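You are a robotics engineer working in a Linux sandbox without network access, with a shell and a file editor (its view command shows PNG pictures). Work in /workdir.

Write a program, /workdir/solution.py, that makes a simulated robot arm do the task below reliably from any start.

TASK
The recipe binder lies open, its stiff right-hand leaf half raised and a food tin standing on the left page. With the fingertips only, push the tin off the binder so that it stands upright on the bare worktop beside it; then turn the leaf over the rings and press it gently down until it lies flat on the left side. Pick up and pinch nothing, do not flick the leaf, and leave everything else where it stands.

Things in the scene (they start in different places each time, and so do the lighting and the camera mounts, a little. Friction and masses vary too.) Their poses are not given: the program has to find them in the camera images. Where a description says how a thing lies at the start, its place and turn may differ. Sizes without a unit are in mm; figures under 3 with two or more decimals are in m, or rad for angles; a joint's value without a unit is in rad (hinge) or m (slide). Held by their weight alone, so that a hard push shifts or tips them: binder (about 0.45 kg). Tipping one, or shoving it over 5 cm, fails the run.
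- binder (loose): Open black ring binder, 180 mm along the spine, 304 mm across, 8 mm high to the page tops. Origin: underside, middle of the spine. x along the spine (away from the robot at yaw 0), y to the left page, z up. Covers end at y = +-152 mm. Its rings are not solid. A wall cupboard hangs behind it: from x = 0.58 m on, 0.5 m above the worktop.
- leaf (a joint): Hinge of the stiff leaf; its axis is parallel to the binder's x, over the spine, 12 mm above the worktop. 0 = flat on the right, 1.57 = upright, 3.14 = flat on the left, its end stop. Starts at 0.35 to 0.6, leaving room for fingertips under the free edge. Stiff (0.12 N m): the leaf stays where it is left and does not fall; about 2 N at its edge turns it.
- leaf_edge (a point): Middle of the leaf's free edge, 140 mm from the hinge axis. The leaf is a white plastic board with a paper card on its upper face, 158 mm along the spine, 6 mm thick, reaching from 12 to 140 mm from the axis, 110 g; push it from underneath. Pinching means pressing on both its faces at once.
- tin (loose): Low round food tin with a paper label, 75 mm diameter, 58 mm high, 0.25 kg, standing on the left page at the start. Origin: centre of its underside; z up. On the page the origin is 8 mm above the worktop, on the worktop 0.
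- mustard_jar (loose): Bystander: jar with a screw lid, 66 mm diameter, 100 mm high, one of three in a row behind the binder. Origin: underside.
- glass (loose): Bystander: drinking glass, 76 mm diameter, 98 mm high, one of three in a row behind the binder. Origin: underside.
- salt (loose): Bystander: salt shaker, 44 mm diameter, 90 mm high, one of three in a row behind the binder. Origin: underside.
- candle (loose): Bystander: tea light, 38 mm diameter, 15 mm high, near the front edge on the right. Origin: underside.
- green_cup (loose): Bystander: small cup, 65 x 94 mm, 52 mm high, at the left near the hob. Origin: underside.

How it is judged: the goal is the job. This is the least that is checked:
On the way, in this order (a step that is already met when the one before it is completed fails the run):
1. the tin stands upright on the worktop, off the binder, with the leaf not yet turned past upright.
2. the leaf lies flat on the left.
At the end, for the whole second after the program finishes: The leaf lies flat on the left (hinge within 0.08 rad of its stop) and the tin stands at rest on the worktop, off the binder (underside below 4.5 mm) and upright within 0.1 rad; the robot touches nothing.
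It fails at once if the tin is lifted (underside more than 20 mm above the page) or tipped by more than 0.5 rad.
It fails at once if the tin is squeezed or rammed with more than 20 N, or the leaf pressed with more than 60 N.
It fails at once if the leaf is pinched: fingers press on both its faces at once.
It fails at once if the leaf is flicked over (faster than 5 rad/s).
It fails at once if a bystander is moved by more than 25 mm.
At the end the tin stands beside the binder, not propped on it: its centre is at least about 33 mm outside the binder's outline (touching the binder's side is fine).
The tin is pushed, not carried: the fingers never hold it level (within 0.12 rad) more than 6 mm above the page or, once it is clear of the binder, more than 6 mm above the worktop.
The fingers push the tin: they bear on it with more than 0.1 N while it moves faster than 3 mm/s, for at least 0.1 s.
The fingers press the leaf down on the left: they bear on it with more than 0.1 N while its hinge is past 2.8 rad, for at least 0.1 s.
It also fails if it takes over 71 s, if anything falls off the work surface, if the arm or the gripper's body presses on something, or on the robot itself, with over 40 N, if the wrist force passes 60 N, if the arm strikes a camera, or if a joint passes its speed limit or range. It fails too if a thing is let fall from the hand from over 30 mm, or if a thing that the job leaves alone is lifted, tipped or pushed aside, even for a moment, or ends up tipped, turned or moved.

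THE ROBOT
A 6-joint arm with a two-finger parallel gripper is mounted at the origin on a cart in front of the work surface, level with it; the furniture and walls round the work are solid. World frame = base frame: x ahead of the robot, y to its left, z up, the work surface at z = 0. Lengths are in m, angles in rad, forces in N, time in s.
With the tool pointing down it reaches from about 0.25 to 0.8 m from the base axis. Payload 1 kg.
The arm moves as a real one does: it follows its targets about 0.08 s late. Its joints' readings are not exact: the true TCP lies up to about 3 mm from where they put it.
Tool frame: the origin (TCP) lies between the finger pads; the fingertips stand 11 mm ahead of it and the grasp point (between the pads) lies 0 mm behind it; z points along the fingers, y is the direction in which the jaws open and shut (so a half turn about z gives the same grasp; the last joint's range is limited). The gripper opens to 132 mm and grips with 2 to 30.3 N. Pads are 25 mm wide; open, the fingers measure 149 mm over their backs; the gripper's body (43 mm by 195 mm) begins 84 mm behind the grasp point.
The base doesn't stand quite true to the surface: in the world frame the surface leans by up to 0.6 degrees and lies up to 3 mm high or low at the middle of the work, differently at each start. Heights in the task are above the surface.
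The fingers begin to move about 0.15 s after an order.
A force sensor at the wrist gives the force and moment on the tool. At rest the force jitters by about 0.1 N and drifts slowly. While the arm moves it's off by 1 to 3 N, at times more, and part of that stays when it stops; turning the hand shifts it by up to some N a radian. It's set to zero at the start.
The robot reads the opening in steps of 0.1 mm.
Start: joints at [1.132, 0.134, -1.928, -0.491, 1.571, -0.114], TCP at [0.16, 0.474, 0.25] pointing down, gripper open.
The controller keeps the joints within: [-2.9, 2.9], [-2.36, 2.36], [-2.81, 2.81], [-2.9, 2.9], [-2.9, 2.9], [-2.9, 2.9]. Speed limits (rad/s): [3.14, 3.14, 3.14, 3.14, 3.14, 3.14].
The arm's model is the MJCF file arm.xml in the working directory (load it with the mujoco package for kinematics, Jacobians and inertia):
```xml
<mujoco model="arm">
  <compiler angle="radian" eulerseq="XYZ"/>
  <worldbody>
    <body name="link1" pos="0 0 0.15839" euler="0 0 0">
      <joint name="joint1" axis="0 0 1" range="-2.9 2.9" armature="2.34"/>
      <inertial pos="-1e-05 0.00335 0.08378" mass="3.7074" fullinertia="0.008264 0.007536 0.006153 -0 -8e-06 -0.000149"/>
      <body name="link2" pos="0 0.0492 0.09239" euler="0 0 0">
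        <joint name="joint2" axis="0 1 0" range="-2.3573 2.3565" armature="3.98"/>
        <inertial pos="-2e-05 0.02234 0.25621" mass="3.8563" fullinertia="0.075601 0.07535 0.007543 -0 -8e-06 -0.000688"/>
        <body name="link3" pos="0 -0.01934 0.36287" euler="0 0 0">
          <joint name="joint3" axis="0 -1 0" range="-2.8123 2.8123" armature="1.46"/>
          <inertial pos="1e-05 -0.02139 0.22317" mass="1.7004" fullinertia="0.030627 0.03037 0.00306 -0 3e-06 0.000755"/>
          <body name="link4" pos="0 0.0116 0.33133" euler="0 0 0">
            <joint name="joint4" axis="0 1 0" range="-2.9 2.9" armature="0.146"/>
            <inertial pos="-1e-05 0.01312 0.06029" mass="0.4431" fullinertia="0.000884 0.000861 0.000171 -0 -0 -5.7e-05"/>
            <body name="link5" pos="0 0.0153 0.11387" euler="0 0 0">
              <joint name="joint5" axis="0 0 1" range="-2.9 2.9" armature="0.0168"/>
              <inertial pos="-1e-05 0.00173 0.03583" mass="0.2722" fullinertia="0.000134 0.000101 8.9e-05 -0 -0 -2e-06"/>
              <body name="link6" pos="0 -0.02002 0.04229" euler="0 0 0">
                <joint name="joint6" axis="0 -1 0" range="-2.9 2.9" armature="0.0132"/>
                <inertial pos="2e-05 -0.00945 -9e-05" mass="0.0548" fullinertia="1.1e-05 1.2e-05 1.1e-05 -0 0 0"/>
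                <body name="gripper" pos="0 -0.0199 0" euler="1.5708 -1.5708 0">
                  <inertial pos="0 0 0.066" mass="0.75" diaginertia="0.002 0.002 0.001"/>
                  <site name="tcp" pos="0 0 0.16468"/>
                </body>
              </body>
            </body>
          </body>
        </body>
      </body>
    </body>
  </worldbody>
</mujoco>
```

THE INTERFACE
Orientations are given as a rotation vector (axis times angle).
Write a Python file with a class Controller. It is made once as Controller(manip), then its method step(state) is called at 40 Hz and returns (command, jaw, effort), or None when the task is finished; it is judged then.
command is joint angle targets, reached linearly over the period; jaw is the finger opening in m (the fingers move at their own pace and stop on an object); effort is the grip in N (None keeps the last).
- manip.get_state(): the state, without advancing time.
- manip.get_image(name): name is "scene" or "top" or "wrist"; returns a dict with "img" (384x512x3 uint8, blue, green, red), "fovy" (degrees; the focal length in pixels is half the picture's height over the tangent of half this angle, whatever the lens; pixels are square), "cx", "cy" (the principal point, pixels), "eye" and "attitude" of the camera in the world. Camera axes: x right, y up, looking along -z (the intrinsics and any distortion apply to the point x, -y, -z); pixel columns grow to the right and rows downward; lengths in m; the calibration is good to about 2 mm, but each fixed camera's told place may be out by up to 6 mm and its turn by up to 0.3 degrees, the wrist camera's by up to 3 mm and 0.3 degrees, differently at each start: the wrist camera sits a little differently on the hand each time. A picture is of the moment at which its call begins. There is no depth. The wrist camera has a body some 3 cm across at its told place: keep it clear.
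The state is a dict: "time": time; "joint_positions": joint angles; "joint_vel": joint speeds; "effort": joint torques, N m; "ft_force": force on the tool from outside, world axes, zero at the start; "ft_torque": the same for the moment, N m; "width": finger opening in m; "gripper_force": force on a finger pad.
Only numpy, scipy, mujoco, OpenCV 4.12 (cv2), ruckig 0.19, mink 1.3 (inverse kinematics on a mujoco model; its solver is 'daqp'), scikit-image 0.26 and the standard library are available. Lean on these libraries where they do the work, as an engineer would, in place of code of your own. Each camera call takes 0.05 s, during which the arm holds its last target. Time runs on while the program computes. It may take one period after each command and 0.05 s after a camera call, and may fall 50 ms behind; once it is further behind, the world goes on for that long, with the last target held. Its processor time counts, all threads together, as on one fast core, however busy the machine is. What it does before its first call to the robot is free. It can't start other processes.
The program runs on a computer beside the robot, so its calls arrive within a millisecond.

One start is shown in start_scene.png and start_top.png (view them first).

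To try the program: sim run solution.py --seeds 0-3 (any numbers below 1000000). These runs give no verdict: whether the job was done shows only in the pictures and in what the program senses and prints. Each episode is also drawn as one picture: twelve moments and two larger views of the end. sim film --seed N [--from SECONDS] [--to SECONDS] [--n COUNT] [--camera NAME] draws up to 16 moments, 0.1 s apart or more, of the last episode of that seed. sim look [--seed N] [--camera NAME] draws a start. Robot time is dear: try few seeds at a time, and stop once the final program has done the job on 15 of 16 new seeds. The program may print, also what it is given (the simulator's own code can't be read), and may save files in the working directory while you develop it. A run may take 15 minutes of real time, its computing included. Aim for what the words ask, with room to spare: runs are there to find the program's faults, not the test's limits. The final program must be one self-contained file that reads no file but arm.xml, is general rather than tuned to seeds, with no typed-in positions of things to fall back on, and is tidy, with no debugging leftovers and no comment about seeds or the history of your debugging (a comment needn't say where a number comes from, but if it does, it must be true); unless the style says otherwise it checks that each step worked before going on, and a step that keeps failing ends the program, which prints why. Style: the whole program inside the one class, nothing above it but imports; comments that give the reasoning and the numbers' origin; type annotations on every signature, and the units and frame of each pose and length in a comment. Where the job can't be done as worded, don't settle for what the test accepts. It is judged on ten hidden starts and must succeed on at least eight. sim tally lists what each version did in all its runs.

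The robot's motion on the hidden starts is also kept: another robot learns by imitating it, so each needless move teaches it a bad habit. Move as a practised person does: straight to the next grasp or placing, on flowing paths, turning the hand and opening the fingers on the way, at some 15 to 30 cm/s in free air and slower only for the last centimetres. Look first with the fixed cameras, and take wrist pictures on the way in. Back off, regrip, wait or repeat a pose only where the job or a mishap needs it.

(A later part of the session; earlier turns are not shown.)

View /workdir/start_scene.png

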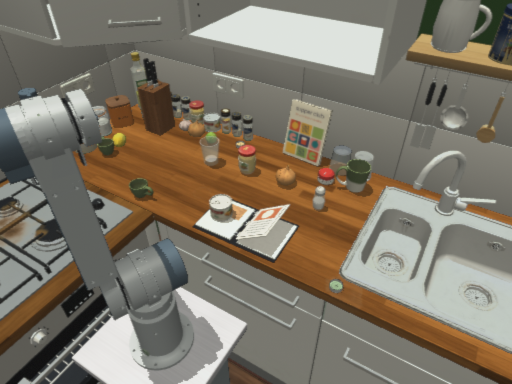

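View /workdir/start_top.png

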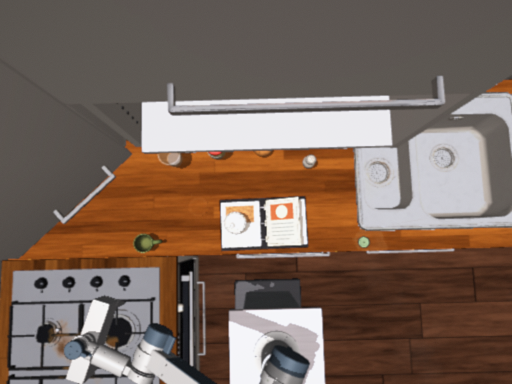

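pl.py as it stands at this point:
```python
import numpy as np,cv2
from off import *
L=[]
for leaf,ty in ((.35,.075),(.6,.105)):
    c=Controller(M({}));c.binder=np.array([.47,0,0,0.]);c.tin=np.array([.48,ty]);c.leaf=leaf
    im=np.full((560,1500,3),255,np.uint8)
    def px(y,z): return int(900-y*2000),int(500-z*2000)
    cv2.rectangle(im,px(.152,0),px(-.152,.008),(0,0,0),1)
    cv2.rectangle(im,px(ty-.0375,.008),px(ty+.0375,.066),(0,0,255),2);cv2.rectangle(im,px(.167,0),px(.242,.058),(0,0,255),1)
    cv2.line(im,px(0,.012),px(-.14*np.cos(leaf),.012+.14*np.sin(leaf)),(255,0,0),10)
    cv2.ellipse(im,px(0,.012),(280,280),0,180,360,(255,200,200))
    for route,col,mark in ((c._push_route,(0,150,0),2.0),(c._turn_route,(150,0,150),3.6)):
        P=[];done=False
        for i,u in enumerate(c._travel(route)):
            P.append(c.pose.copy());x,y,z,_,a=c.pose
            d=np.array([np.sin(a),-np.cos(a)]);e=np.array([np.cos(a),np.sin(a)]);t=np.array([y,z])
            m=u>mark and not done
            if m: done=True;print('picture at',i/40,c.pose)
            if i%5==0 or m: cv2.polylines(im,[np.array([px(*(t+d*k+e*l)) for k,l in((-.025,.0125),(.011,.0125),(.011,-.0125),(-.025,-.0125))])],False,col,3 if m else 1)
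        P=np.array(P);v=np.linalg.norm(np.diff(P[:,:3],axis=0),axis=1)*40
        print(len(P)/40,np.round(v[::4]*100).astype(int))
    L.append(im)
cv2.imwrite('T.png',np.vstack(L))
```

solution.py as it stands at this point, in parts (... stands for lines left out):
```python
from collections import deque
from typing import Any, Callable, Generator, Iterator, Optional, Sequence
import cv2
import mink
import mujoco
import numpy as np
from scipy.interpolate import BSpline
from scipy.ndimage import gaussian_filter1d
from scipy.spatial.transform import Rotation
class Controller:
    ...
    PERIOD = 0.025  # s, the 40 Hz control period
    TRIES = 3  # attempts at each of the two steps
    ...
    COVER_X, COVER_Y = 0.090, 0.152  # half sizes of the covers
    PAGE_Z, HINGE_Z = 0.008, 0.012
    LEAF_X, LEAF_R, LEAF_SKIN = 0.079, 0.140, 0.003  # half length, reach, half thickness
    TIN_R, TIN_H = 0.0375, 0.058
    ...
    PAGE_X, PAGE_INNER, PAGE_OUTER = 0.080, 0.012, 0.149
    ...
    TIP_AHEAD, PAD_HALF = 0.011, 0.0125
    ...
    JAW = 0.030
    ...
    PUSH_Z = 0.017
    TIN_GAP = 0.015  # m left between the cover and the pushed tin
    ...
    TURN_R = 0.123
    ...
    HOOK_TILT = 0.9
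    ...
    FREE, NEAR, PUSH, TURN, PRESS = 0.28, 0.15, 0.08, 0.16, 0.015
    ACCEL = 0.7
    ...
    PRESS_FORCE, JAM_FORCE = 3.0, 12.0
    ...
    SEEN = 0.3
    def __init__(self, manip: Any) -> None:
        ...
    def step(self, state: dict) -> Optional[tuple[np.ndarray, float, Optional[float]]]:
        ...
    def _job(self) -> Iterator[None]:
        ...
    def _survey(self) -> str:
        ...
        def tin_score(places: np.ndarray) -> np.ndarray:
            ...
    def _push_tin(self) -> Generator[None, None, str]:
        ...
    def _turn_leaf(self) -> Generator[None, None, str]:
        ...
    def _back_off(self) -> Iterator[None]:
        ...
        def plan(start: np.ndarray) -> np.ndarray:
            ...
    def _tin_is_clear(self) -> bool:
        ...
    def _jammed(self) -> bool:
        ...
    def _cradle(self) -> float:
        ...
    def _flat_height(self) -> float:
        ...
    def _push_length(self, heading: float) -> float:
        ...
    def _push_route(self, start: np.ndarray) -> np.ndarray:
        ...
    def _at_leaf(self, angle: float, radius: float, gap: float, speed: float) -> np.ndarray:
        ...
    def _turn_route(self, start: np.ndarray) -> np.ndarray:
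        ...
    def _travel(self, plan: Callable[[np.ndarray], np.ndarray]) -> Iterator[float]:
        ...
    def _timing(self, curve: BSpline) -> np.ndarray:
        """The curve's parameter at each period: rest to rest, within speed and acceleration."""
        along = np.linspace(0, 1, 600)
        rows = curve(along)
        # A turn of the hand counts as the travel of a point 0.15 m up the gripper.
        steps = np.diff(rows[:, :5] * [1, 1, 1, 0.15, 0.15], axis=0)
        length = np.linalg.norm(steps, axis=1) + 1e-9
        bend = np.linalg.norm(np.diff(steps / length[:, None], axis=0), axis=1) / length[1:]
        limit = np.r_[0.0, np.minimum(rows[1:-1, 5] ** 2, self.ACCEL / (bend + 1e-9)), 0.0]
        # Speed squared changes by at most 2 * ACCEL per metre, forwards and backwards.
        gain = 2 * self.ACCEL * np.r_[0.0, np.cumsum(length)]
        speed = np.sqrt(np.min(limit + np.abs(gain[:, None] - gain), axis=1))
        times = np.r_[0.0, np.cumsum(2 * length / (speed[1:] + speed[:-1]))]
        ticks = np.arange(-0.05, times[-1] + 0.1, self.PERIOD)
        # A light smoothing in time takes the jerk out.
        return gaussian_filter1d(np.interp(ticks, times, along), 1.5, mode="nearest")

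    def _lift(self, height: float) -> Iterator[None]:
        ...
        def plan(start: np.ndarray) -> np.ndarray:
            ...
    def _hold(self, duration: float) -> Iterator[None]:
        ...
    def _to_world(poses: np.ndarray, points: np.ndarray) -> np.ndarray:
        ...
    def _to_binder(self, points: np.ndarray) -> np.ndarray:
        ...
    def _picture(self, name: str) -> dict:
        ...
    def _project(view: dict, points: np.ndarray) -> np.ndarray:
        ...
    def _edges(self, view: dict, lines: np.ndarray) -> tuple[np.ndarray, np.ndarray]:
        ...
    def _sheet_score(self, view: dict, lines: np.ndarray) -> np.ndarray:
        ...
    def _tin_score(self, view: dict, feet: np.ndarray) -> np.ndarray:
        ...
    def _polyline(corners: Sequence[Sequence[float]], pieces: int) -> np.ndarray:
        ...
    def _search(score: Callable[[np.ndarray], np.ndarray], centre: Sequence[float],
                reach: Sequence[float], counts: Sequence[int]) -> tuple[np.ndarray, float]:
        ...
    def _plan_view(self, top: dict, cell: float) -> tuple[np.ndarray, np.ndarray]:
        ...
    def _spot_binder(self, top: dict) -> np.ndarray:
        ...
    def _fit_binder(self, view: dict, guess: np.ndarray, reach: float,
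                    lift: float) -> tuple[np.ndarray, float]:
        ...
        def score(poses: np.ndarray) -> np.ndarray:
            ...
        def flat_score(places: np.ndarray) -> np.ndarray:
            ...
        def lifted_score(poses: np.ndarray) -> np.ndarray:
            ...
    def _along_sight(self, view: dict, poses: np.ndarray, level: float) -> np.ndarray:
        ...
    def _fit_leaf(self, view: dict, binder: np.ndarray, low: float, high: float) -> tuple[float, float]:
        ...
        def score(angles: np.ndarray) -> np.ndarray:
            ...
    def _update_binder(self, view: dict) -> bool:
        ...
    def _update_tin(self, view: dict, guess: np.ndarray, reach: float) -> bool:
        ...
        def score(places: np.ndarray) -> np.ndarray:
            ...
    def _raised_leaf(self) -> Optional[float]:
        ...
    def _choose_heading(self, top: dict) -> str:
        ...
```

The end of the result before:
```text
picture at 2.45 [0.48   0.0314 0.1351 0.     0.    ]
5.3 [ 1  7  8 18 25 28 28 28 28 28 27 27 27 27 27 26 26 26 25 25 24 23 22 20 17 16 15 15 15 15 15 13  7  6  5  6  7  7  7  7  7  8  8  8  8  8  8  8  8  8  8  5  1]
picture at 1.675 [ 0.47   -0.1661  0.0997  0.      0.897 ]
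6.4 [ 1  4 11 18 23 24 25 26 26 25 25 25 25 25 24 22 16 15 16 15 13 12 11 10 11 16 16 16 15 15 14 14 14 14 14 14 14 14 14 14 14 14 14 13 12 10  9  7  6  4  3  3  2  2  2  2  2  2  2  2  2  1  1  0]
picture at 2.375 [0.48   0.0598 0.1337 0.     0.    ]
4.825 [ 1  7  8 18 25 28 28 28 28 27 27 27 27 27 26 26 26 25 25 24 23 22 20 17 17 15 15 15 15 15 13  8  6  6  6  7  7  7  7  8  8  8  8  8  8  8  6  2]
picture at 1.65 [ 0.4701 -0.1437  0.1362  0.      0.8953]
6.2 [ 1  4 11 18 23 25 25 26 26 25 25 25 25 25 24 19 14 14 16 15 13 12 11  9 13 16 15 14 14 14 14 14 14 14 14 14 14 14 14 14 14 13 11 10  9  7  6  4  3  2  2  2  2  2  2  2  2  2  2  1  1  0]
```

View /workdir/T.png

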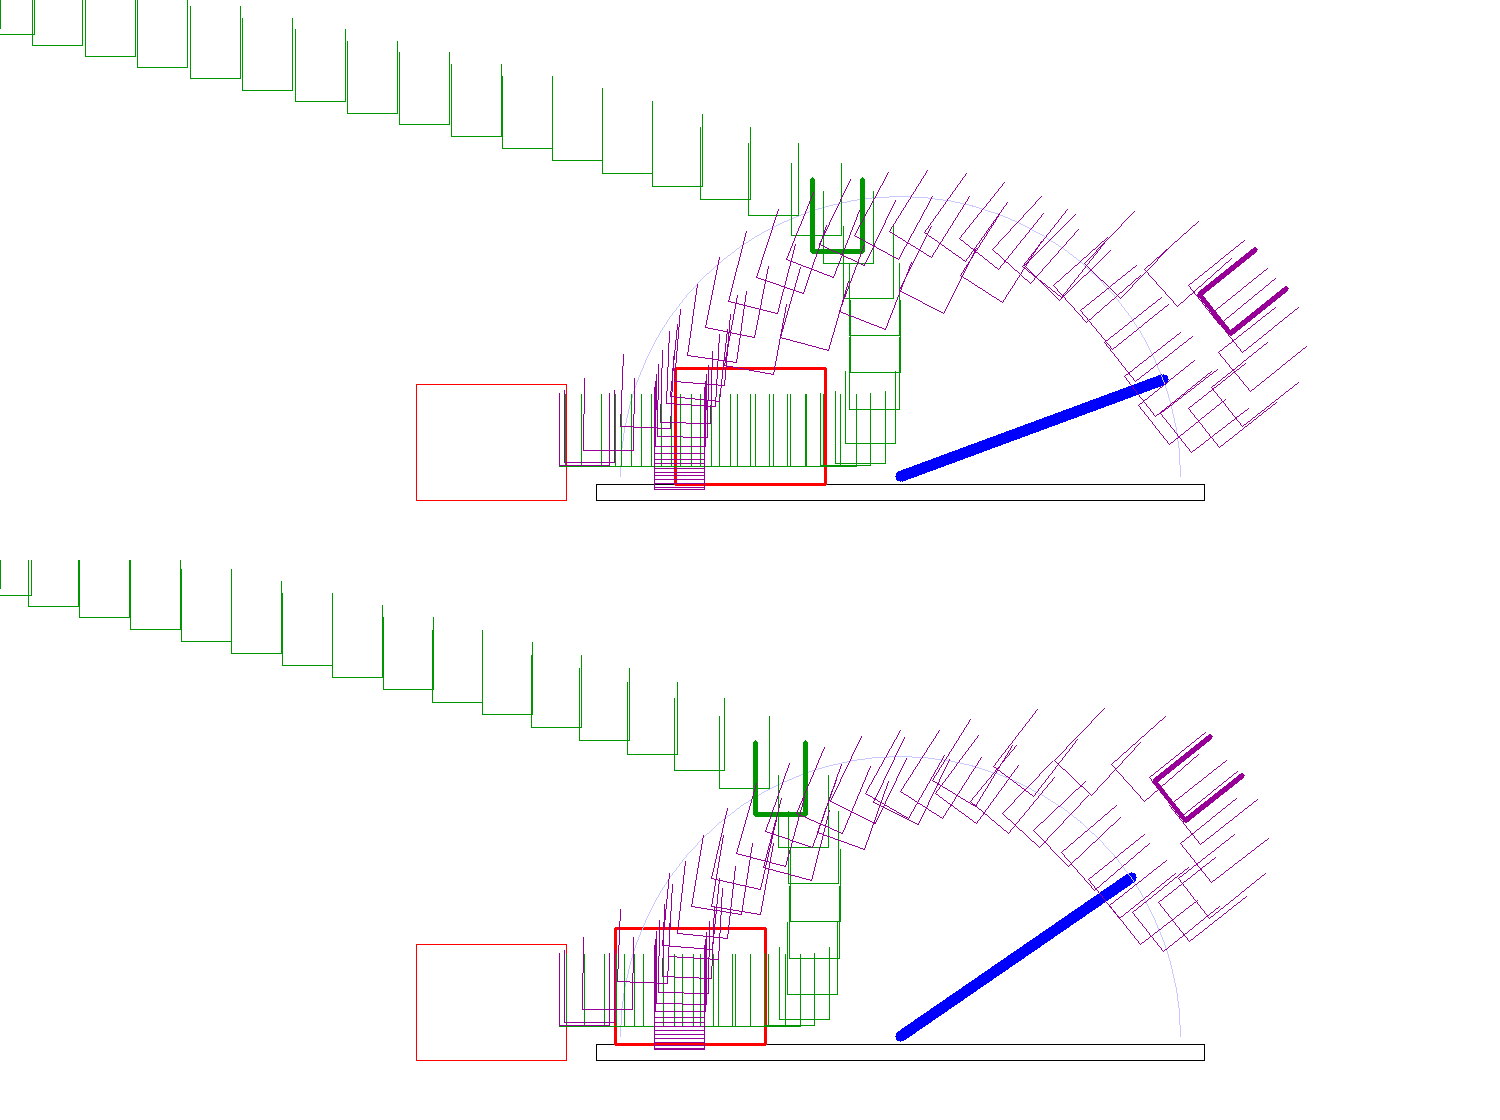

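```bash
cd /workdir; python - <<'E'
s=open('solution.py').read()
s=s.replace("along = np.linspace(0, 1, 600)\n","along = (1 - np.cos(np.linspace(0, np.pi, 600))) / 2  # densest where the hand is slow\n")
open('solution.py','w').write(s)
E
python pl.py | head -2
cat > devtail.py <<'E'

import pickle as _p, time as _t
_Base = Controller
class Controller(_Base):
    def __init__(s, manip):
        s.D={'views':[],'log':[],'fits':[]}; s.tag='data/r%.3f.pkl'%_t.time()
        s.fk=mujoco.MjData(mujoco.MjModel.from_xml_path('arm.xml'))
        _Base.__init__(s,manip)
    def _picture(s,n):
        v=_Base._picture(s,n); s.D['views'].append((n,s.state['time'],{k:x for k,x in v.items() if k!='slope'})); return v
    def _search(s,*a):
        r=_Base._search(*a); s.D['fits'].append((len(s.D['views'])-1,r)); return r
    def step(s,state):
        n=len(s.D['views'])
        r=_Base.step(s,state)
        s.fk.qpos[:]=state['joint_positions']; mujoco.mj_kinematics(s.arm.model,s.fk)
        s.D['log'].append(np.r_[state['time'],s.pose,s.fk.site_xpos[0],state['ft_force'],s.binder,s.tin,s.leaf,state['joint_positions']])
        if len(s.D['views'])>n:
            print('%.2f'%state['time'],'binder',s.binder.round(4),'tin',s._to_binder(np.r_[s.tin,0])[:2].round(4),'leaf %.3f head %.2f'%(s.leaf,s.heading),[round(f[1][1],2) for f in s.D['fits'] if f[0]>=n])
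        if r is None: _p.dump(s.D,open(s.tag,'wb')); print(s.tag)
        return r
E
cat > rundev.sh <<'E'
cat solution.py devtail.py > dev.py; sim run dev.py --seeds $1
E
sh rundev.sh 0-1
```

```text
picture at 2.45 [0.48   0.0313 0.1351 0.     0.    ]
5.3 [ 0  4 11 18 25 28 28 28 28 28 27 27 27 27 27 26 26 26 25 25 24 23 22 20 17 16 15 15 15 15 15 13  7  6  5  6  7  7  7  7  7  8  8  8  8  8  8  8  8  8  8  6  1]
seed 0: ran (27.75 s)
  peaks (forces smoothed over 0.04 s; joint_speed as a share of its limit): {'wrist_N': 12.91, 'joint_speed': 0.42}
  printed:
    0.00 binder [ 0.4689  0.0244  0.     -0.0617] tin [0.0134 0.0928] leaf 0.488 head 0.00 [0.89, 0.63, 0.82, 0.88]
    2.48 binder [ 0.4666  0.0223  0.0013 -0.0648] tin [0.0188 0.0915] leaf 0.488 head 0.00 [0.47, 0.48, 0.83]
    5.22 binder [ 0.4666  0.0223  0.0013 -0.0648] tin [0.0216 0.203 ] leaf 0.488 head 0.00 [0.95]
    6.97 binder [ 0.4662  0.0205  0.0011 -0.063 ] tin [0.0222 0.2047] leaf 0.485 head 0.00 [0.59, 0.59, 0.83]
    Turning the leaf: the leaf still stands at 0.89 rad.
    11.72 binder [ 0.4662  0.0205  0.0011 -0.063 ] tin [0.0222 0.2047] leaf 0.485 head 0.00 [0.67, 0.35]
    12.88 binder [ 0.4662  0.0205  0.0011 -0.063 ] tin [0.0222 0.2047] leaf 0.892 head 0.00 [0.7, 0.31]
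    14.28 binder [ 0.4694  0.0335  0.003  -0.0627] tin [0.0198 0.1916] leaf 0.809 head 0.00 [0.62, 0.63, -0.02]
    Turning the leaf: the leaf still stands at 1.04 rad.
    18.82 binder [ 0.4694  0.0335  0.003  -0.0627] tin [0.0198 0.1916] leaf 0.809 head 0.00 [0.72, 0.34]
    19.98 binder [ 0.4694  0.0335  0.003  -0.0627] tin [0.0198 0.1916] leaf 0.887 head 0.00 [0.72, 0.36]
    21.38 binder [ 0.47    0.0346  0.0032 -0.064 ] tin [0.0191 0.1904] leaf 0.837 head 0.00 [0.58, 0.58, -0.0]
    Turning the leaf: the fingers met something that did not give.
    Stopped: turning the leaf failed 3 times.
    26.40 binder [ 0.47    0.0346  0.0032 -0.064 ] tin [0.0191 0.1904] leaf 0.889 head 0.00 [0.71, 0.37]
    data/r1799219525.854.pkl
seed 1: ran (27.02 s)
  peaks (forces smoothed over 0.04 s; joint_speed as a share of its limit): {'wrist_N': 13.94, 'joint_speed': 0.44}
  printed:
    0.00 binder [ 0.4555 -0.0257  0.      0.0709] tin [-0.0057  0.0809] leaf 0.489 head 0.00 [0.9, 0.78, 0.77, 0.81]
    2.58 binder [ 0.4583 -0.0358 -0.0005  0.0673] tin [-0.006   0.0839] leaf 0.489 head 0.00 [0.47, 0.48, 0.75]
    5.47 binder [ 0.4583 -0.0358 -0.0005  0.0673] tin [-0.0072  0.2036] leaf 0.489 head 0.00 [0.98]
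    7.22 binder [ 0.458  -0.0366 -0.0015  0.0668] tin [-0.0069  0.2044] leaf 0.488 head 0.00 [0.58, 0.59, 0.69]
    Turning the leaf: the fingers met something that did not give.
    12.43 binder [ 0.458  -0.0366 -0.0015  0.0668] tin [-0.0069  0.2044] leaf 1.054 head 0.00 [0.81, 0.33]
    13.75 binder [ 0.4592 -0.0305  0.0025  0.0614] tin [-0.0095  0.1983] leaf 1.124 head 0.00 [0.51, 0.56, 0.12]
    Turning the leaf: the fingers met something that did not give.
    18.68 binder [ 0.4592 -0.0305  0.0025  0.0614] tin [-0.0095  0.1983] leaf 1.055 head 0.00 [0.83, 0.34]
    20.00 binder [ 0.4599 -0.0309  0.0033  0.061 ] tin [-0.0103  0.1988] leaf 1.145 head 0.00 [0.55, 0.55, 0.08]
    Turning the leaf: the leaf still stands at 1.05 rad.
    24.50 binder [ 0.4599 -0.0309  0.0033  0.061 ] tin [-0.0103  0.1988] leaf 1.145 head 0.00 [0.75, 0.34]
    Stopped: turning the leaf failed 3 times.
    25.68 binder [ 0.4599 -0.0309  0.0033  0.061 ] tin [-0.0103  0.1988] leaf 1.052 head 0.00 [0.83, 0.34]
    data/r1799219525.853.pkl
seed 0 drawn, picture: /workdir/pics/film_14_0.png
seed 1 drawn, picture: /workdir/pics/film_14_1.png
2 run
```

View /workdir/pics/film_14_0.png

```bash
cd /workdir; cat > lg.py <<'E'
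import pickle,sys,numpy as np
np.set_printoptions(precision=1,suppress=True,linewidth=200)
D=pickle.load(open(sys.argv[1],'rb'));L=np.array(D['log'])
a,b,k=float(sys.argv[2]),float(sys.argv[3]),int(sys.argv[4])
for r in L[(L[:,0]>=a)&(L[:,0]<=b)][::k]:
    B=r[12:16];c,s=np.cos(B[3]),np.sin(B[3]);R=np.array([[c,s,0],[-s,c,0],[0,0,1]])
    print('%.3f'%r[0],'cmd',R@(r[1:4]-B[:3])*1e3,'%.2f'%r[5],'act',R@(r[6:9]-B[:3])*1e3,'F',R@r[9:12])
E
python lg.py data/r1799219525.854.pkl 2.3 10.2 4;python lg.py data/r1799219525.854.pkl 10.2 11.4 1; echo; python lg.py data/r1799219525.853.pkl 10.4 11.8 1
```

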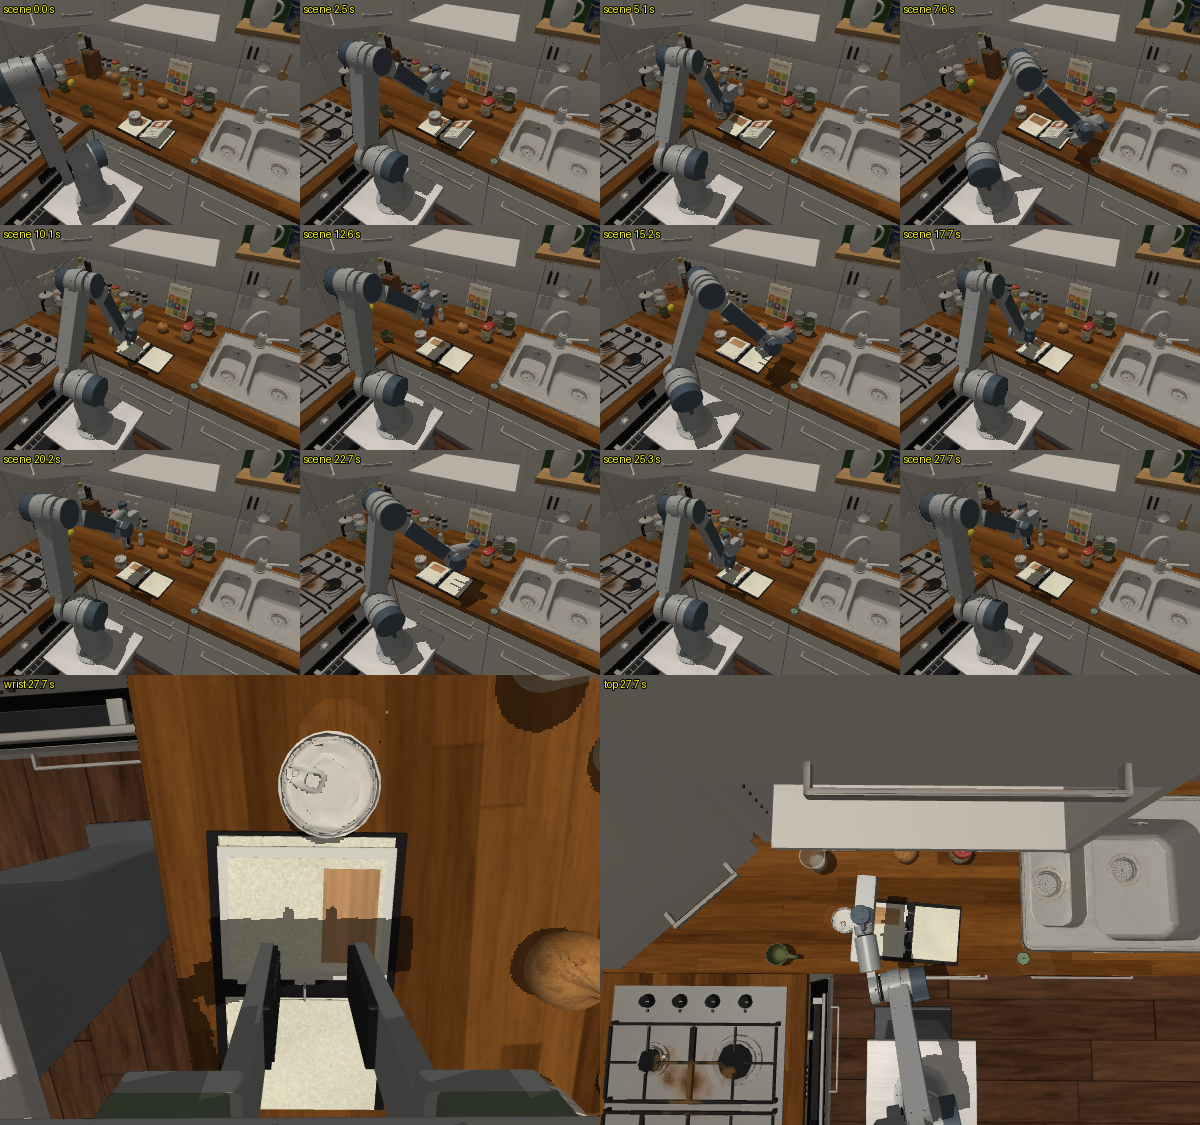

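```text
2.300 cmd [ 10.6  70.5 149.1] 0.00 act [  0.7  87.6 158. ] F [-1.2  1.2  0.9]
2.400 cmd [ 13.4  55.3 140.1] 0.00 act [  9.8  70.  150.8] F [-1.2 -0.3 -1.2]
2.550 cmd [ 16.2  44.4 127.4] 0.00 act [ 17.5  52.1 138.4] F [-1.4 -0.7 -0.6]
2.650 cmd [ 17.7  34.8 114.4] 0.00 act [ 18.   44.4 130.5] F [-1.   0.2  0.6]
2.750 cmd [ 18.4  30.4 100. ] 0.00 act [ 19.4  35.3 117.6] F [-0.7  0.7 -1. ]
2.850 cmd [18.7 29.1 85.2] 0.00 act [ 20.   30.5 102.6] F [-0.9 -1.1  0.6]
2.950 cmd [18.8 28.9 70.2] 0.00 act [20.2 29.3 87.5] F [-0.8  0.1  0.5]
3.050 cmd [18.8 29.4 55.4] 0.00 act [20.4 29.1 72.4] F [-1.4 -0.9  0.9]
3.150 cmd [18.8 30.8 41.5] 0.00 act [20.5 29.2 57.5] F [-1.   0.2 -0.5]
3.250 cmd [18.8 33.9 31.6] 0.00 act [20.4 29.2 43.5] F [-1.  -0.5  0.2]
3.350 cmd [18.8 39.5 28.3] 0.00 act [18.7 31.4 32.4] F [-1.5 -1.4 -0.4]
3.450 cmd [18.8 45.4 28. ] 0.00 act [16.9 37.4 27.7] F [-1.9 -0.1  0.1]
3.550 cmd [18.8 51.1 28. ] 0.00 act [18.2 44.6 28.4] F [-0.9 -0.5 -0.7]
3.650 cmd [18.8 57.6 28. ] 0.00 act [19.2 51.  29.2] F [-2.2 -0.9 -1.4]
3.750 cmd [18.8 64.4 28. ] 0.00 act [19.4 57.7 29.1] F [-1.4 -1.6  0.8]
3.850 cmd [18.8 71.5 28. ] 0.00 act [19.7 64.6 29. ] F [-0.9 -2.4  2.3]
3.950 cmd [18.8 78.8 28. ] 0.00 act [19.6 71.8 28.8] F [-1.3 -1.9  2.1]
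4.050 cmd [18.8 86.3 28. ] 0.00 act [19.3 79.2 28.5] F [-1.1 -2.3  2.4]
4.150 cmd [18.8 93.9 28. ] 0.00 act [19.1 86.7 28.3] F [-1.1 -2.8  2.2]
4.250 cmd [ 18.8 101.7  28. ] 0.00 act [19.  94.4 28.2] F [-1.2 -3.1  3.3]
4.350 cmd [ 18.8 109.5  28. ] 0.00 act [ 18.9 102.1  28.1] F [-1.2 -3.   2. ]
4.450 cmd [ 18.8 117.4  28. ] 0.00 act [ 18.9 110.   28. ] F [-1.  -1.8  1.7]
4.550 cmd [ 18.8 125.4  28. ] 0.00 act [ 18.8 118.   28. ] F [-0.7 -1.   1.7]
4.650 cmd [ 18.8 133.5  28. ] 0.00 act [ 18.1 126.3  27.4] F [-0.8 -0.8 -1. ]
4.750 cmd [ 18.8 141.6  28. ] 0.00 act [ 18.  134.4  27.3] F [-1.7 -1.6 -0.2]
4.850 cmd [ 18.8 149.6  28. ] 0.00 act [ 18.3 142.5  27.6] F [-1.2 -1.  -0.8]
4.950 cmd [ 18.8 156.1  28. ] 0.00 act [ 18.6 150.4  27.9] F [-1.4 -0.9 -0.2]
5.050 cmd [ 18.8 157.6  28. ] 0.00 act [ 18.7 156.6  28. ] F [-1.3 -0.3 -0.7]
5.150 cmd [ 18.8 157.6  28. ] 0.00 act [ 18.7 158.3  28. ] F [-1.6 -0.7 -0.5]
5.300 cmd [ 18.8 157.6  28. ] 0.00 act [ 18.6 158.3  28. ] F [-1.2 -0.6 -0.3]
5.400 cmd [ 18.8 155.6  29.3] 0.00 act [ 18.6 158.3  27.9] F [-1.3 -0.5 -0.3]
5.500 cmd [ 18.7 148.5  34.2] 0.01 act [ 18.7 157.4  28.1] F [-1.8  0.2 -0.6]
5.600 cmd [ 18.3 135.8  42.9] 0.02 act [ 18.8 150.5  32.9] F [-1.5  0.9  0.1]
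5.700 cmd [ 17.6 118.2  54.9] 0.06 act [ 18.  137.   42.4] F [-1.3  0.1  0.7]
5.800 cmd [16.5 98.3 68.1] 0.11 act [ 17.5 119.2  54.9] F [-0.4  0.1  0.7]
5.900 cmd [15.2 77.1 81.4] 0.18 act [16.5 98.7 68.4] F [-1.2 -1.7  1.9]
6.000 cmd [13.7 55.1 94.3] 0.24 act [15.2 77.2 81.7] F [0.1 1.2 2.1]
6.100 cmd [ 12.2  32.4 106.1] 0.32 act [13.8 54.9 94.6] F [-0.8  0.9  2.1]
6.200 cmd [ 10.5   9.1 116.4] 0.40 act [ 12.2  32.1 106.5] F [-1.8 -0.2  2.3]
6.300 cmd [  8.9 -14.8 124.6] 0.48 act [  9.4   8.8 116. ] F [-2.7 -2.   2.4]
6.400 cmd [  7.2 -39.2 130.6] 0.56 act [  5.6 -14.6 122.6] F [-2.  -0.   1.2]
6.500 cmd [  5.5 -63.9 134.3] 0.64 act [  4.2 -39.  128.7] F [-3.3 -1.1  2. ]
6.600 cmd [  3.8 -88.7 135.6] 0.72 act [  3.  -63.8 133.9] F [-2.1 -1.5  2.6]
6.700 cmd [   2.2 -113.1  134.4] 0.80 act [  2.  -88.7 136.9] F [ 1.  -1.1  4.9]
6.800 cmd [   0.9 -135.2  130.6] 0.86 act [   0.6 -113.3  135.9] F [-1.8 -2.1  3.1]
6.900 cmd [   0.2 -150.7  124. ] 0.89 act [   0.  -135.7  132. ] F [-2.1 -2.1  5.8]
7.050 cmd [   0.  -158.6  113.7] 0.90 act [  -0.3 -154.2  121.8] F [-1.3 -2.9  4. ]
7.150 cmd [   0.  -164.7   98.3] 0.90 act [  -0.7 -158.   114.3] F [-1.1 -0.3  5.6]
7.250 cmd [   0.  -166.3   82.9] 0.90 act [  -0.4 -163.2   99.6] F [-1.8 -1.3  3.1]
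7.350 cmd [   0.  -162.7   69.8] 0.90 act [   0.9 -165.8   84.5] F [-0.1 -1.5  4.8]
7.450 cmd [   0.  -153.8   61.4] 0.90 act [   0.9 -164.9   71.6] F [-1.8 -1.1  3.6]
7.550 cmd [   0.  -142.9   57.6] 0.90 act [   0.2 -156.7   63. ] F [-0.7 -1.3  3.3]
7.650 cmd [   0.  -132.8   58.3] 0.90 act [  -0.  -145.5   59. ] F [-2.  -2.   3.6]
7.750 cmd [   0.  -125.6   65.3] 0.90 act [  -1.1 -134.2   57.5] F [-2.2 -1.   3.5]
7.850 cmd [   0.  -117.7   77.8] 0.90 act [  -1.1 -126.1   64.2] F [-1.4 -2.2  2.1]
7.950 cmd [   0.  -108.    90.5] 0.89 act [   0.1 -118.5   77.6] F [-2.1 -1.   2.4]
8.050 cmd [  0.  -97.3 101.6] 0.86 act [   0.2 -109.    90.8] F [-2.  -1.4  1. ]
8.150 cmd [  0.  -86.  111.1] 0.82 act [  0.5 -98.3 102.2] F [-2.8 -3.3  2.2]
8.250 cmd [  0.  -74.1 119.2] 0.77 act [  0.5 -86.9 111.9] F [-0.9 -2.9  2.2]
8.350 cmd [  0.  -61.4 125.9] 0.73 act [  0.4 -74.7 120. ] F [-2.3 -3.4  2.9]
8.450 cmd [  0. -48. 131.] 0.68 act [  0.3 -61.9 126.6] F [-2.7 -2.3  2.5]
8.550 cmd [  0.  -34.1 134.6] 0.63 act [  0.4 -48.5 131.7] F [-1.  -2.5  1.8]
8.650 cmd [  0.  -19.9 136.6] 0.58 act [  0.6 -34.6 135.5] F [-1.4 -4.3  1.8]
8.750 cmd [  0.   -5.6 137. ] 0.54 act [  0.9 -20.4 137.8] F [-0.2 -1.6  4.3]
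8.850 cmd [  0.    8.7 135.7] 0.49 act [  1.1  -6.  138.2] F [-2.4 -1.3  2.6]
8.950 cmd [  0.   22.7 132.8] 0.44 act [  1.1   8.3 137.3] F [-3.3 -2.6  2.7]
9.050 cmd [  0.   36.2 128.2] 0.39 act [  1.3  22.3 136.2] F [-3.1 -2.2  3.8]
9.150 cmd [  0.   49.1 122.1] 0.35 act [  1.8  36.  132.4] F [-0.8 -0.8  3.7]
9.250 cmd [  0.   61.2 114.5] 0.30 act [  1.9  49.  126.2] F [-1.2 -0.7  3.2]
9.350 cmd [  0.   72.3 105.6] 0.25 act [  1.4  61.3 118.2] F [-0.4 -0.4  2.6]
9.450 cmd [ 0.  82.  95.6] 0.20 act [ -0.4  72.3 108. ] F [-0.8 -0.1  3.2]
9.550 cmd [ 0.  90.2 85.2] 0.16 act [-1.3 82.1 97.3] F [-0.9  0.2  1.4]
9.650 cmd [ 0.  96.4 75.1] 0.11 act [-1.3 90.3 86.9] F [-0.3 -0.6  2.1]
9.750 cmd [  0.  101.   65.7] 0.08 act [-1.3 96.6 76.7] F [-1.4 -0.1  1.4]
9.850 cmd [  0.  104.3  57.4] 0.05 act [ -1.4 101.2  67.3] F [-1.5  0.5  1.7]
9.950 cmd [  0.  106.7  50.2] 0.03 act [ -1.2 104.4  58.9] F [-2.1  0.9  0.4]
10.050 cmd [  0.  108.3  44.3] 0.02 act [ -0.8 106.8  51.1] F [-1.9  1.3  0.3]
10.150 cmd [  0.  109.2  39.8] 0.01 act [ -0.6 108.3  44.5] F [-1.7  1.2 -0.1]
10.200 cmd [  0.  109.5  37.9] 0.01 act [ -0.5 108.8  41.9] F [-2.1  0.8 -0. ]
10.225 cmd [  0.  109.6  37.1] 0.01 act [ -0.4 109.   40.8] F [-2.6  0.8  0.6]
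10.250 cmd [  0.  109.7  36.4] 0.00 act [ -0.4 109.1  39.7] F [-2.6  0.5  0.5]
10.275 cmd [  0.  109.8  35.6] 0.00 act [ -0.4 109.2  38.7] F [-2.2 -0.2  0.4]
10.300 cmd [  0.  109.9  35. ] 0.00 act [ -0.3 109.4  37.9] F [-1.6 -0.1  0.7]
10.325 cmd [  0.  110.   34.3] 0.00 act [ -0.3 109.5  37. ] F [-1.5  0.2  0.5]
10.350 cmd [  0.  110.1  33.7] 0.00 act [ -0.3 109.6  36.3] F [-1.8 -0.3  0.1]
10.375 cmd [  0.  110.1  33.2] 0.00 act [ -0.2 109.6  35.5] F [-1.8 -0.   0.2]
10.400 cmd [  0.  110.2  32.6] 0.00 act [ -0.2 109.7  34.9] F [-2.1  0.5  0.5]
10.425 cmd [  0.  110.2  32.1] 0.00 act [ -0.1 109.8  34.3] F [-1.5  0.2  0.5]
10.450 cmd [  0.  110.2  31.6] 0.00 act [ -0.1 109.8  33.6] F [-1.9  0.5  0. ]
10.475 cmd [  0.  110.3  31.1] 0.00 act [ -0.1 109.9  33.1] F [-1.5  0.2  0.5]
10.500 cmd [  0.  110.3  30.6] 0.00 act [ -0.1 110.   32.6] F [-1.7  0.   0.8]
10.525 cmd [  0.  110.3  30.1] 0.00 act [ -0.  110.   32.1] F [-1.8 -0.1  0.6]
10.550 cmd [  0.  110.4  29.7] 0.00 act [ -0.  110.   31.5] F [-1.6  0.   0.6]
10.575 cmd [  0.  110.4  29.2] 0.00 act [ -0.  110.1  31.1] F [-1.9 -0.2  0.7]
10.600 cmd [  0.  110.4  28.8] 0.00 act [ -0.  110.1  30.5] F [-1.4 -0.2  0.6]
10.625 cmd [  0.  110.4  28.4] 0.00 act [  0.  110.2  30.1] F [-1.4 -0.3  0.5]
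10.650 cmd [  0.  110.4  28. ] 0.00 act [ -0.  110.2  29.6] F [-1.4 -0.3  0.8]
10.675 cmd [  0.  110.4  27.5] 0.00 act [ -0.  110.2  29.2] F [-1.6 -0.3  0.9]
10.700 cmd [  0.  110.4  27.1] 0.00 act [  0.  110.3  28.8] F [-1.2 -0.2  0.8]
10.725 cmd [  0.  110.4  26.7] 0.00 act [ -0.  110.3  28.3] F [-1.6 -0.3  0.6]
10.750 cmd [  0.  110.5  26.3] 0.00 act [  0.  110.3  27.9] F [-2.  -0.4  0.8]
10.775 cmd [  0.  110.5  25.9] 0.00 act [  0.  110.3  27.5] F [-2.1 -0.4  0.6]
10.800 cmd [  0.  110.5  25.5] 0.00 act [  0.  110.3  27.1] F [-2.1 -0.6  0.5]
10.825 cmd [  0.  110.5  25.5] 0.00 act [  0.1 110.4  26.8] F [-5.9 -2.   9.6]
10.850 cmd [  0.  110.5  25.5] 0.00 act [  0.5 110.4  26.8] F [-6.6 -2.  12.9]
10.875 cmd [  0.  110.5  25.5] 0.00 act [  0.8 110.5  26.8] F [-6.3 -1.9 12.7]
10.900 cmd [  0.  110.5  25.5] 0.00 act [  1.  110.5  26.8] F [-6.  -1.7 12.7]
10.925 cmd [  0.  110.5  25.5] 0.00 act [  1.1 110.6  26.8] F [-6.2 -1.8 12.1]
10.950 cmd [  0.  110.5  25.5] 0.00 act [  1.1 110.6  26.9] F [-6.  -1.6 11.5]
10.975 cmd [  0.  110.5  25.5] 0.00 act [  1.1 110.6  26.8] F [-6.  -1.8 11.5]
11.000 cmd [  0.  110.5  25.5] 0.00 act [  1.1 110.6  26.9] F [-5.9 -1.5 11.3]
11.025 cmd [  0.  110.5  25.6] 0.00 act [  1.1 110.6  26.8] F [-6.1 -1.5 11.5]
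11.050 cmd [  0.  110.5  25.6] 0.00 act [  1.1 110.6  26.9] F [-6.  -1.6 11.4]
11.075 cmd [  0.  110.5  25.8] 0.00 act [  1.1 110.6  26.9] F [-6.1 -1.5 11.3]
11.100 cmd [  0.  110.5  26.2] 0.00 act [  1.1 110.6  26.8] F [-6.  -1.7 11.5]
11.125 cmd [  0.  110.5  26.9] 0.00 act [  1.1 110.6  26.8] F [-5.9 -1.6 11.4]
11.150 cmd [  0.  110.5  28. ] 0.00 act [  1.1 110.6  26.9] F [-6.  -1.6 11.3]
11.175 cmd [  0.  110.5  29.5] 0.00 act [  1.1 110.6  26.9] F [-6.1 -1.7 11.3]
11.200 cmd [  0.  110.5  31.5] 0.00 act [  1.1 110.6  26.9] F [-5.4 -1.3 10.7]
11.225 cmd [  0.  110.5  33.9] 0.00 act [  1.  110.6  27. ] F [0.1 0.2 3.7]
11.250 cmd [  0.  110.5  36.7] 0.00 act [  0.4 110.4  27.1] F [-1.8  0.3 -0.5]
11.275 cmd [  0.  110.5  40. ] 0.00 act [ -0.2 110.3  27.7] F [-1.8 -0.1 -0.6]
11.300 cmd [  0.  110.5  43.7] 0.00 act [ -0.6 110.2  29. ] F [-2.2 -0.5 -0.9]
11.325 cmd [  0.  110.5  47.7] 0.00 act [ -0.6 110.2  31.2] F [-2.4 -0.6 -1. ]
11.350 cmd [  0.  110.5  51.8] 0.00 act [ -0.6 110.2  34. ] F [-2.  -0.3 -0.6]
11.375 cmd [  0.  110.5  55.9] 0.00 act [ -0.4 110.3  37.4] F [-1.2 -0.7 -0.6]
11.400 cmd [  0.  110.5  59.7] 0.00 act [ -0.3 110.3  41.3] F [-1.1 -0.6 -1.2]

10.400 cmd [  0.  109.2  39.7] 0.01 act [  0.4 108.4  45.4] F [1.8 1.  0.1]
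10.425 cmd [  0.  109.4  38.7] 0.01 act [  0.2 108.7  43.8] F [1.3 1.  0.7]
10.450 cmd [  0.  109.5  37.9] 0.01 act [  0.  108.9  42.4] F [1.4 1.2 1.3]
10.475 cmd [  0.  109.6  37. ] 0.01 act [ -0.2 109.   41.1] F [1.9 0.8 0.2]
10.500 cmd [  0.  109.8  36.3] 0.00 act [ -0.4 109.2  39.9] F [1.9 1.  0.1]
10.525 cmd [  0.  109.8  35.6] 0.00 act [ -0.5 109.4  38.8] F [1.3 0.5 0.3]
10.550 cmd [  0.  109.9  34.9] 0.00 act [ -0.7 109.4  37.8] F [ 1.4  0.5 -0.1]
10.575 cmd [  0.  110.   34.3] 0.00 act [ -0.7 109.6  36.9] F [ 1.4  1.1 -0.1]
10.600 cmd [  0.  110.1  33.7] 0.00 act [ -0.9 109.7  36. ] F [2.2 0.9 0.2]
10.625 cmd [  0.  110.1  33.1] 0.00 act [ -0.9 109.7  35.3] F [ 2.1  0.6 -0.3]
10.650 cmd [  0.  110.2  32.6] 0.00 act [ -1.  109.8  34.5] F [1.5 0.9 0.2]
10.675 cmd [  0.  110.2  32. ] 0.00 act [ -1.1 109.8  33.8] F [1.  0.7 0.4]
10.700 cmd [  0.  110.2  31.5] 0.00 act [ -1.1 109.9  33.2] F [1.2 0.8 0.7]
10.725 cmd [  0.  110.3  31. ] 0.00 act [ -1.2 110.   32.6] F [1.2 0.8 0.1]
10.750 cmd [  0.  110.3  30.6] 0.00 act [ -1.3 110.   32. ] F [1.5 1.1 0.1]
10.775 cmd [  0.  110.3  30.1] 0.00 act [ -1.4 110.1  31.4] F [0.9 1.3 0.3]
10.800 cmd [  0.  110.4  29.6] 0.00 act [ -1.3 110.1  30.9] F [0.7 1.3 0.4]
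10.825 cmd [  0.  110.4  29.2] 0.00 act [ -1.3 110.2  30.4] F [0.3 1.4 0.6]
10.850 cmd [  0.  110.4  28.8] 0.00 act [ -1.2 110.2  30. ] F [0.4 1.5 0.7]
10.875 cmd [  0.  110.4  28.3] 0.00 act [ -1.1 110.2  29.5] F [0.6 1.  0.5]
10.900 cmd [  0.  110.4  27.9] 0.00 act [ -1.  110.3  29.1] F [0.8 1.1 0.8]
10.925 cmd [  0.  110.4  27.5] 0.00 act [ -0.9 110.3  28.7] F [0.8 0.9 0.5]
10.950 cmd [  0.  110.4  27.1] 0.00 act [ -0.8 110.3  28.3] F [0.8 1.3 0.8]
10.975 cmd [  0.  110.4  26.7] 0.00 act [ -0.7 110.4  28. ] F [0.9 0.9 0.9]
11.000 cmd [  0.  110.5  26.3] 0.00 act [ -0.6 110.4  27.6] F [0.6 0.6 0.5]
11.025 cmd [  0.  110.5  25.9] 0.00 act [ -0.5 110.4  27.2] F [0.4 0.9 0.6]
11.050 cmd [  0.  110.5  25.9] 0.00 act [ -0.3 110.4  27. ] F [-4.4  1.2 11.8]
11.075 cmd [  0.  110.5  26. ] 0.00 act [  0.1 110.4  27. ] F [-4.5  1.3 14.2]
11.100 cmd [  0.  110.5  26.1] 0.00 act [  0.5 110.5  27. ] F [-4.2  1.2 14. ]
11.125 cmd [  0.  110.5  26.5] 0.00 act [  0.6 110.5  27. ] F [-4.2  1.2 14. ]
11.150 cmd [  0.  110.5  27.2] 0.00 act [  0.7 110.5  27. ] F [-4.   1.  12.7]
11.175 cmd [  0.  110.5  28.3] 0.00 act [  0.8 110.5  27. ] F [-3.8  1.1 12.5]
11.200 cmd [  0.  110.5  29.8] 0.00 act [  0.8 110.5  27. ] F [-3.7  1.1 12.5]
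11.225 cmd [  0.  110.5  31.8] 0.00 act [  0.7 110.5  27. ] F [-3.   1.1 11.4]
11.250 cmd [  0.  110.5  34.2] 0.00 act [  0.6 110.5  27.2] F [2.8 1.  3.8]
11.275 cmd [  0.  110.5  37. ] 0.00 act [ -0.1 110.5  27.3] F [ 0.5  1.5 -0.7]
11.300 cmd [  0.  110.5  40.2] 0.00 act [ -0.6 110.5  27.9] F [ 0.9  1.4 -0.7]
11.325 cmd [  0.  110.5  43.7] 0.00 act [ -1.  110.6  29.2] F [ 0.4  2.  -1.3]
11.350 cmd [  0.  110.5  47.4] 0.00 act [ -1.  110.5  31.4] F [ 1.5  2.  -0.8]
11.375 cmd [  0.  110.5  51.2] 0.00 act [ -0.9 110.5  34.2] F [ 1.2  1.3 -0.2]
11.400 cmd [  0.  110.5  55.2] 0.00 act [ -0.6 110.5  37.6] F [ 1.6  0.6 -1.8]
11.425 cmd [  0.  110.5  59.1] 0.00 act [ -0.4 110.5  41.2] F [ 1.1  0.9 -1.5]
11.450 cmd [  0.  110.5  63.2] 0.00 act [ -0.2 110.5  45.2] F [ 1.3  0.3 -0.7]
11.475 cmd [  0.  110.5  67.3] 0.00 act [ -0.1 110.5  49.2] F [ 1.4  0.6 -1.2]
11.500 cmd [  0.  110.5  71.4] 0.00 act [ -0.1 110.5  53.3] F [ 0.7  0.7 -0.5]
11.525 cmd [  0.  110.5  75.6] 0.00 act [ -0.2 110.5  57.4] F [ 1.1 -0.3 -0.7]
11.550 cmd [  0.  110.5  79.9] 0.00 act [ -0.3 110.5  61.5] F [0.7 0.3 1.1]
11.575 cmd [  0.  110.5  84.2] 0.00 act [ -0.7 110.5  65.5] F [ 0.3  0.9 -0. ]
11.600 cmd [  0.  110.5  88.6] 0.00 act [ -1.  110.6  69.5] F [-0.4  1.2 -0.4]
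11.625 cmd [  0.  110.5  93.1] 0.00 act [ -1.1 110.6  73.7] F [ 0.4  0.4 -0.2]
11.650 cmd [  0.  110.5  97.7] 0.00 act [ -1.2 110.5  77.9] F [ 0.5 -0.  -0.1]
11.675 cmd [  0.  110.5 102.3] 0.00 act [ -1.3 110.6  82.2] F [ 0.2  0.1 -0.8]
11.700 cmd [  0.  110.4 107.1] 0.00 act [ -1.2 110.5  86.6] F [ 0.3  1.  -1.4]
11.725 cmd [  0.  110.4 111.9] 0.00 act [ -1.1 110.6  91.2] F [ 0.4 -0.3  0.2]
11.750 cmd [  0.  110.4 116.9] 0.00 act [ -1.1 110.6  95.7] F [1.  0.3 0.3]
11.775 cmd [  0.  110.4 121.9] 0.00 act [ -1.1 110.6 100.4] F [ 1.1  1.  -0.1]
11.800 cmd [  0.  110.4 127. ] 0.00 act [ -1.1 110.5 105.1] F [ 1.5  1.7 -0. ]
```

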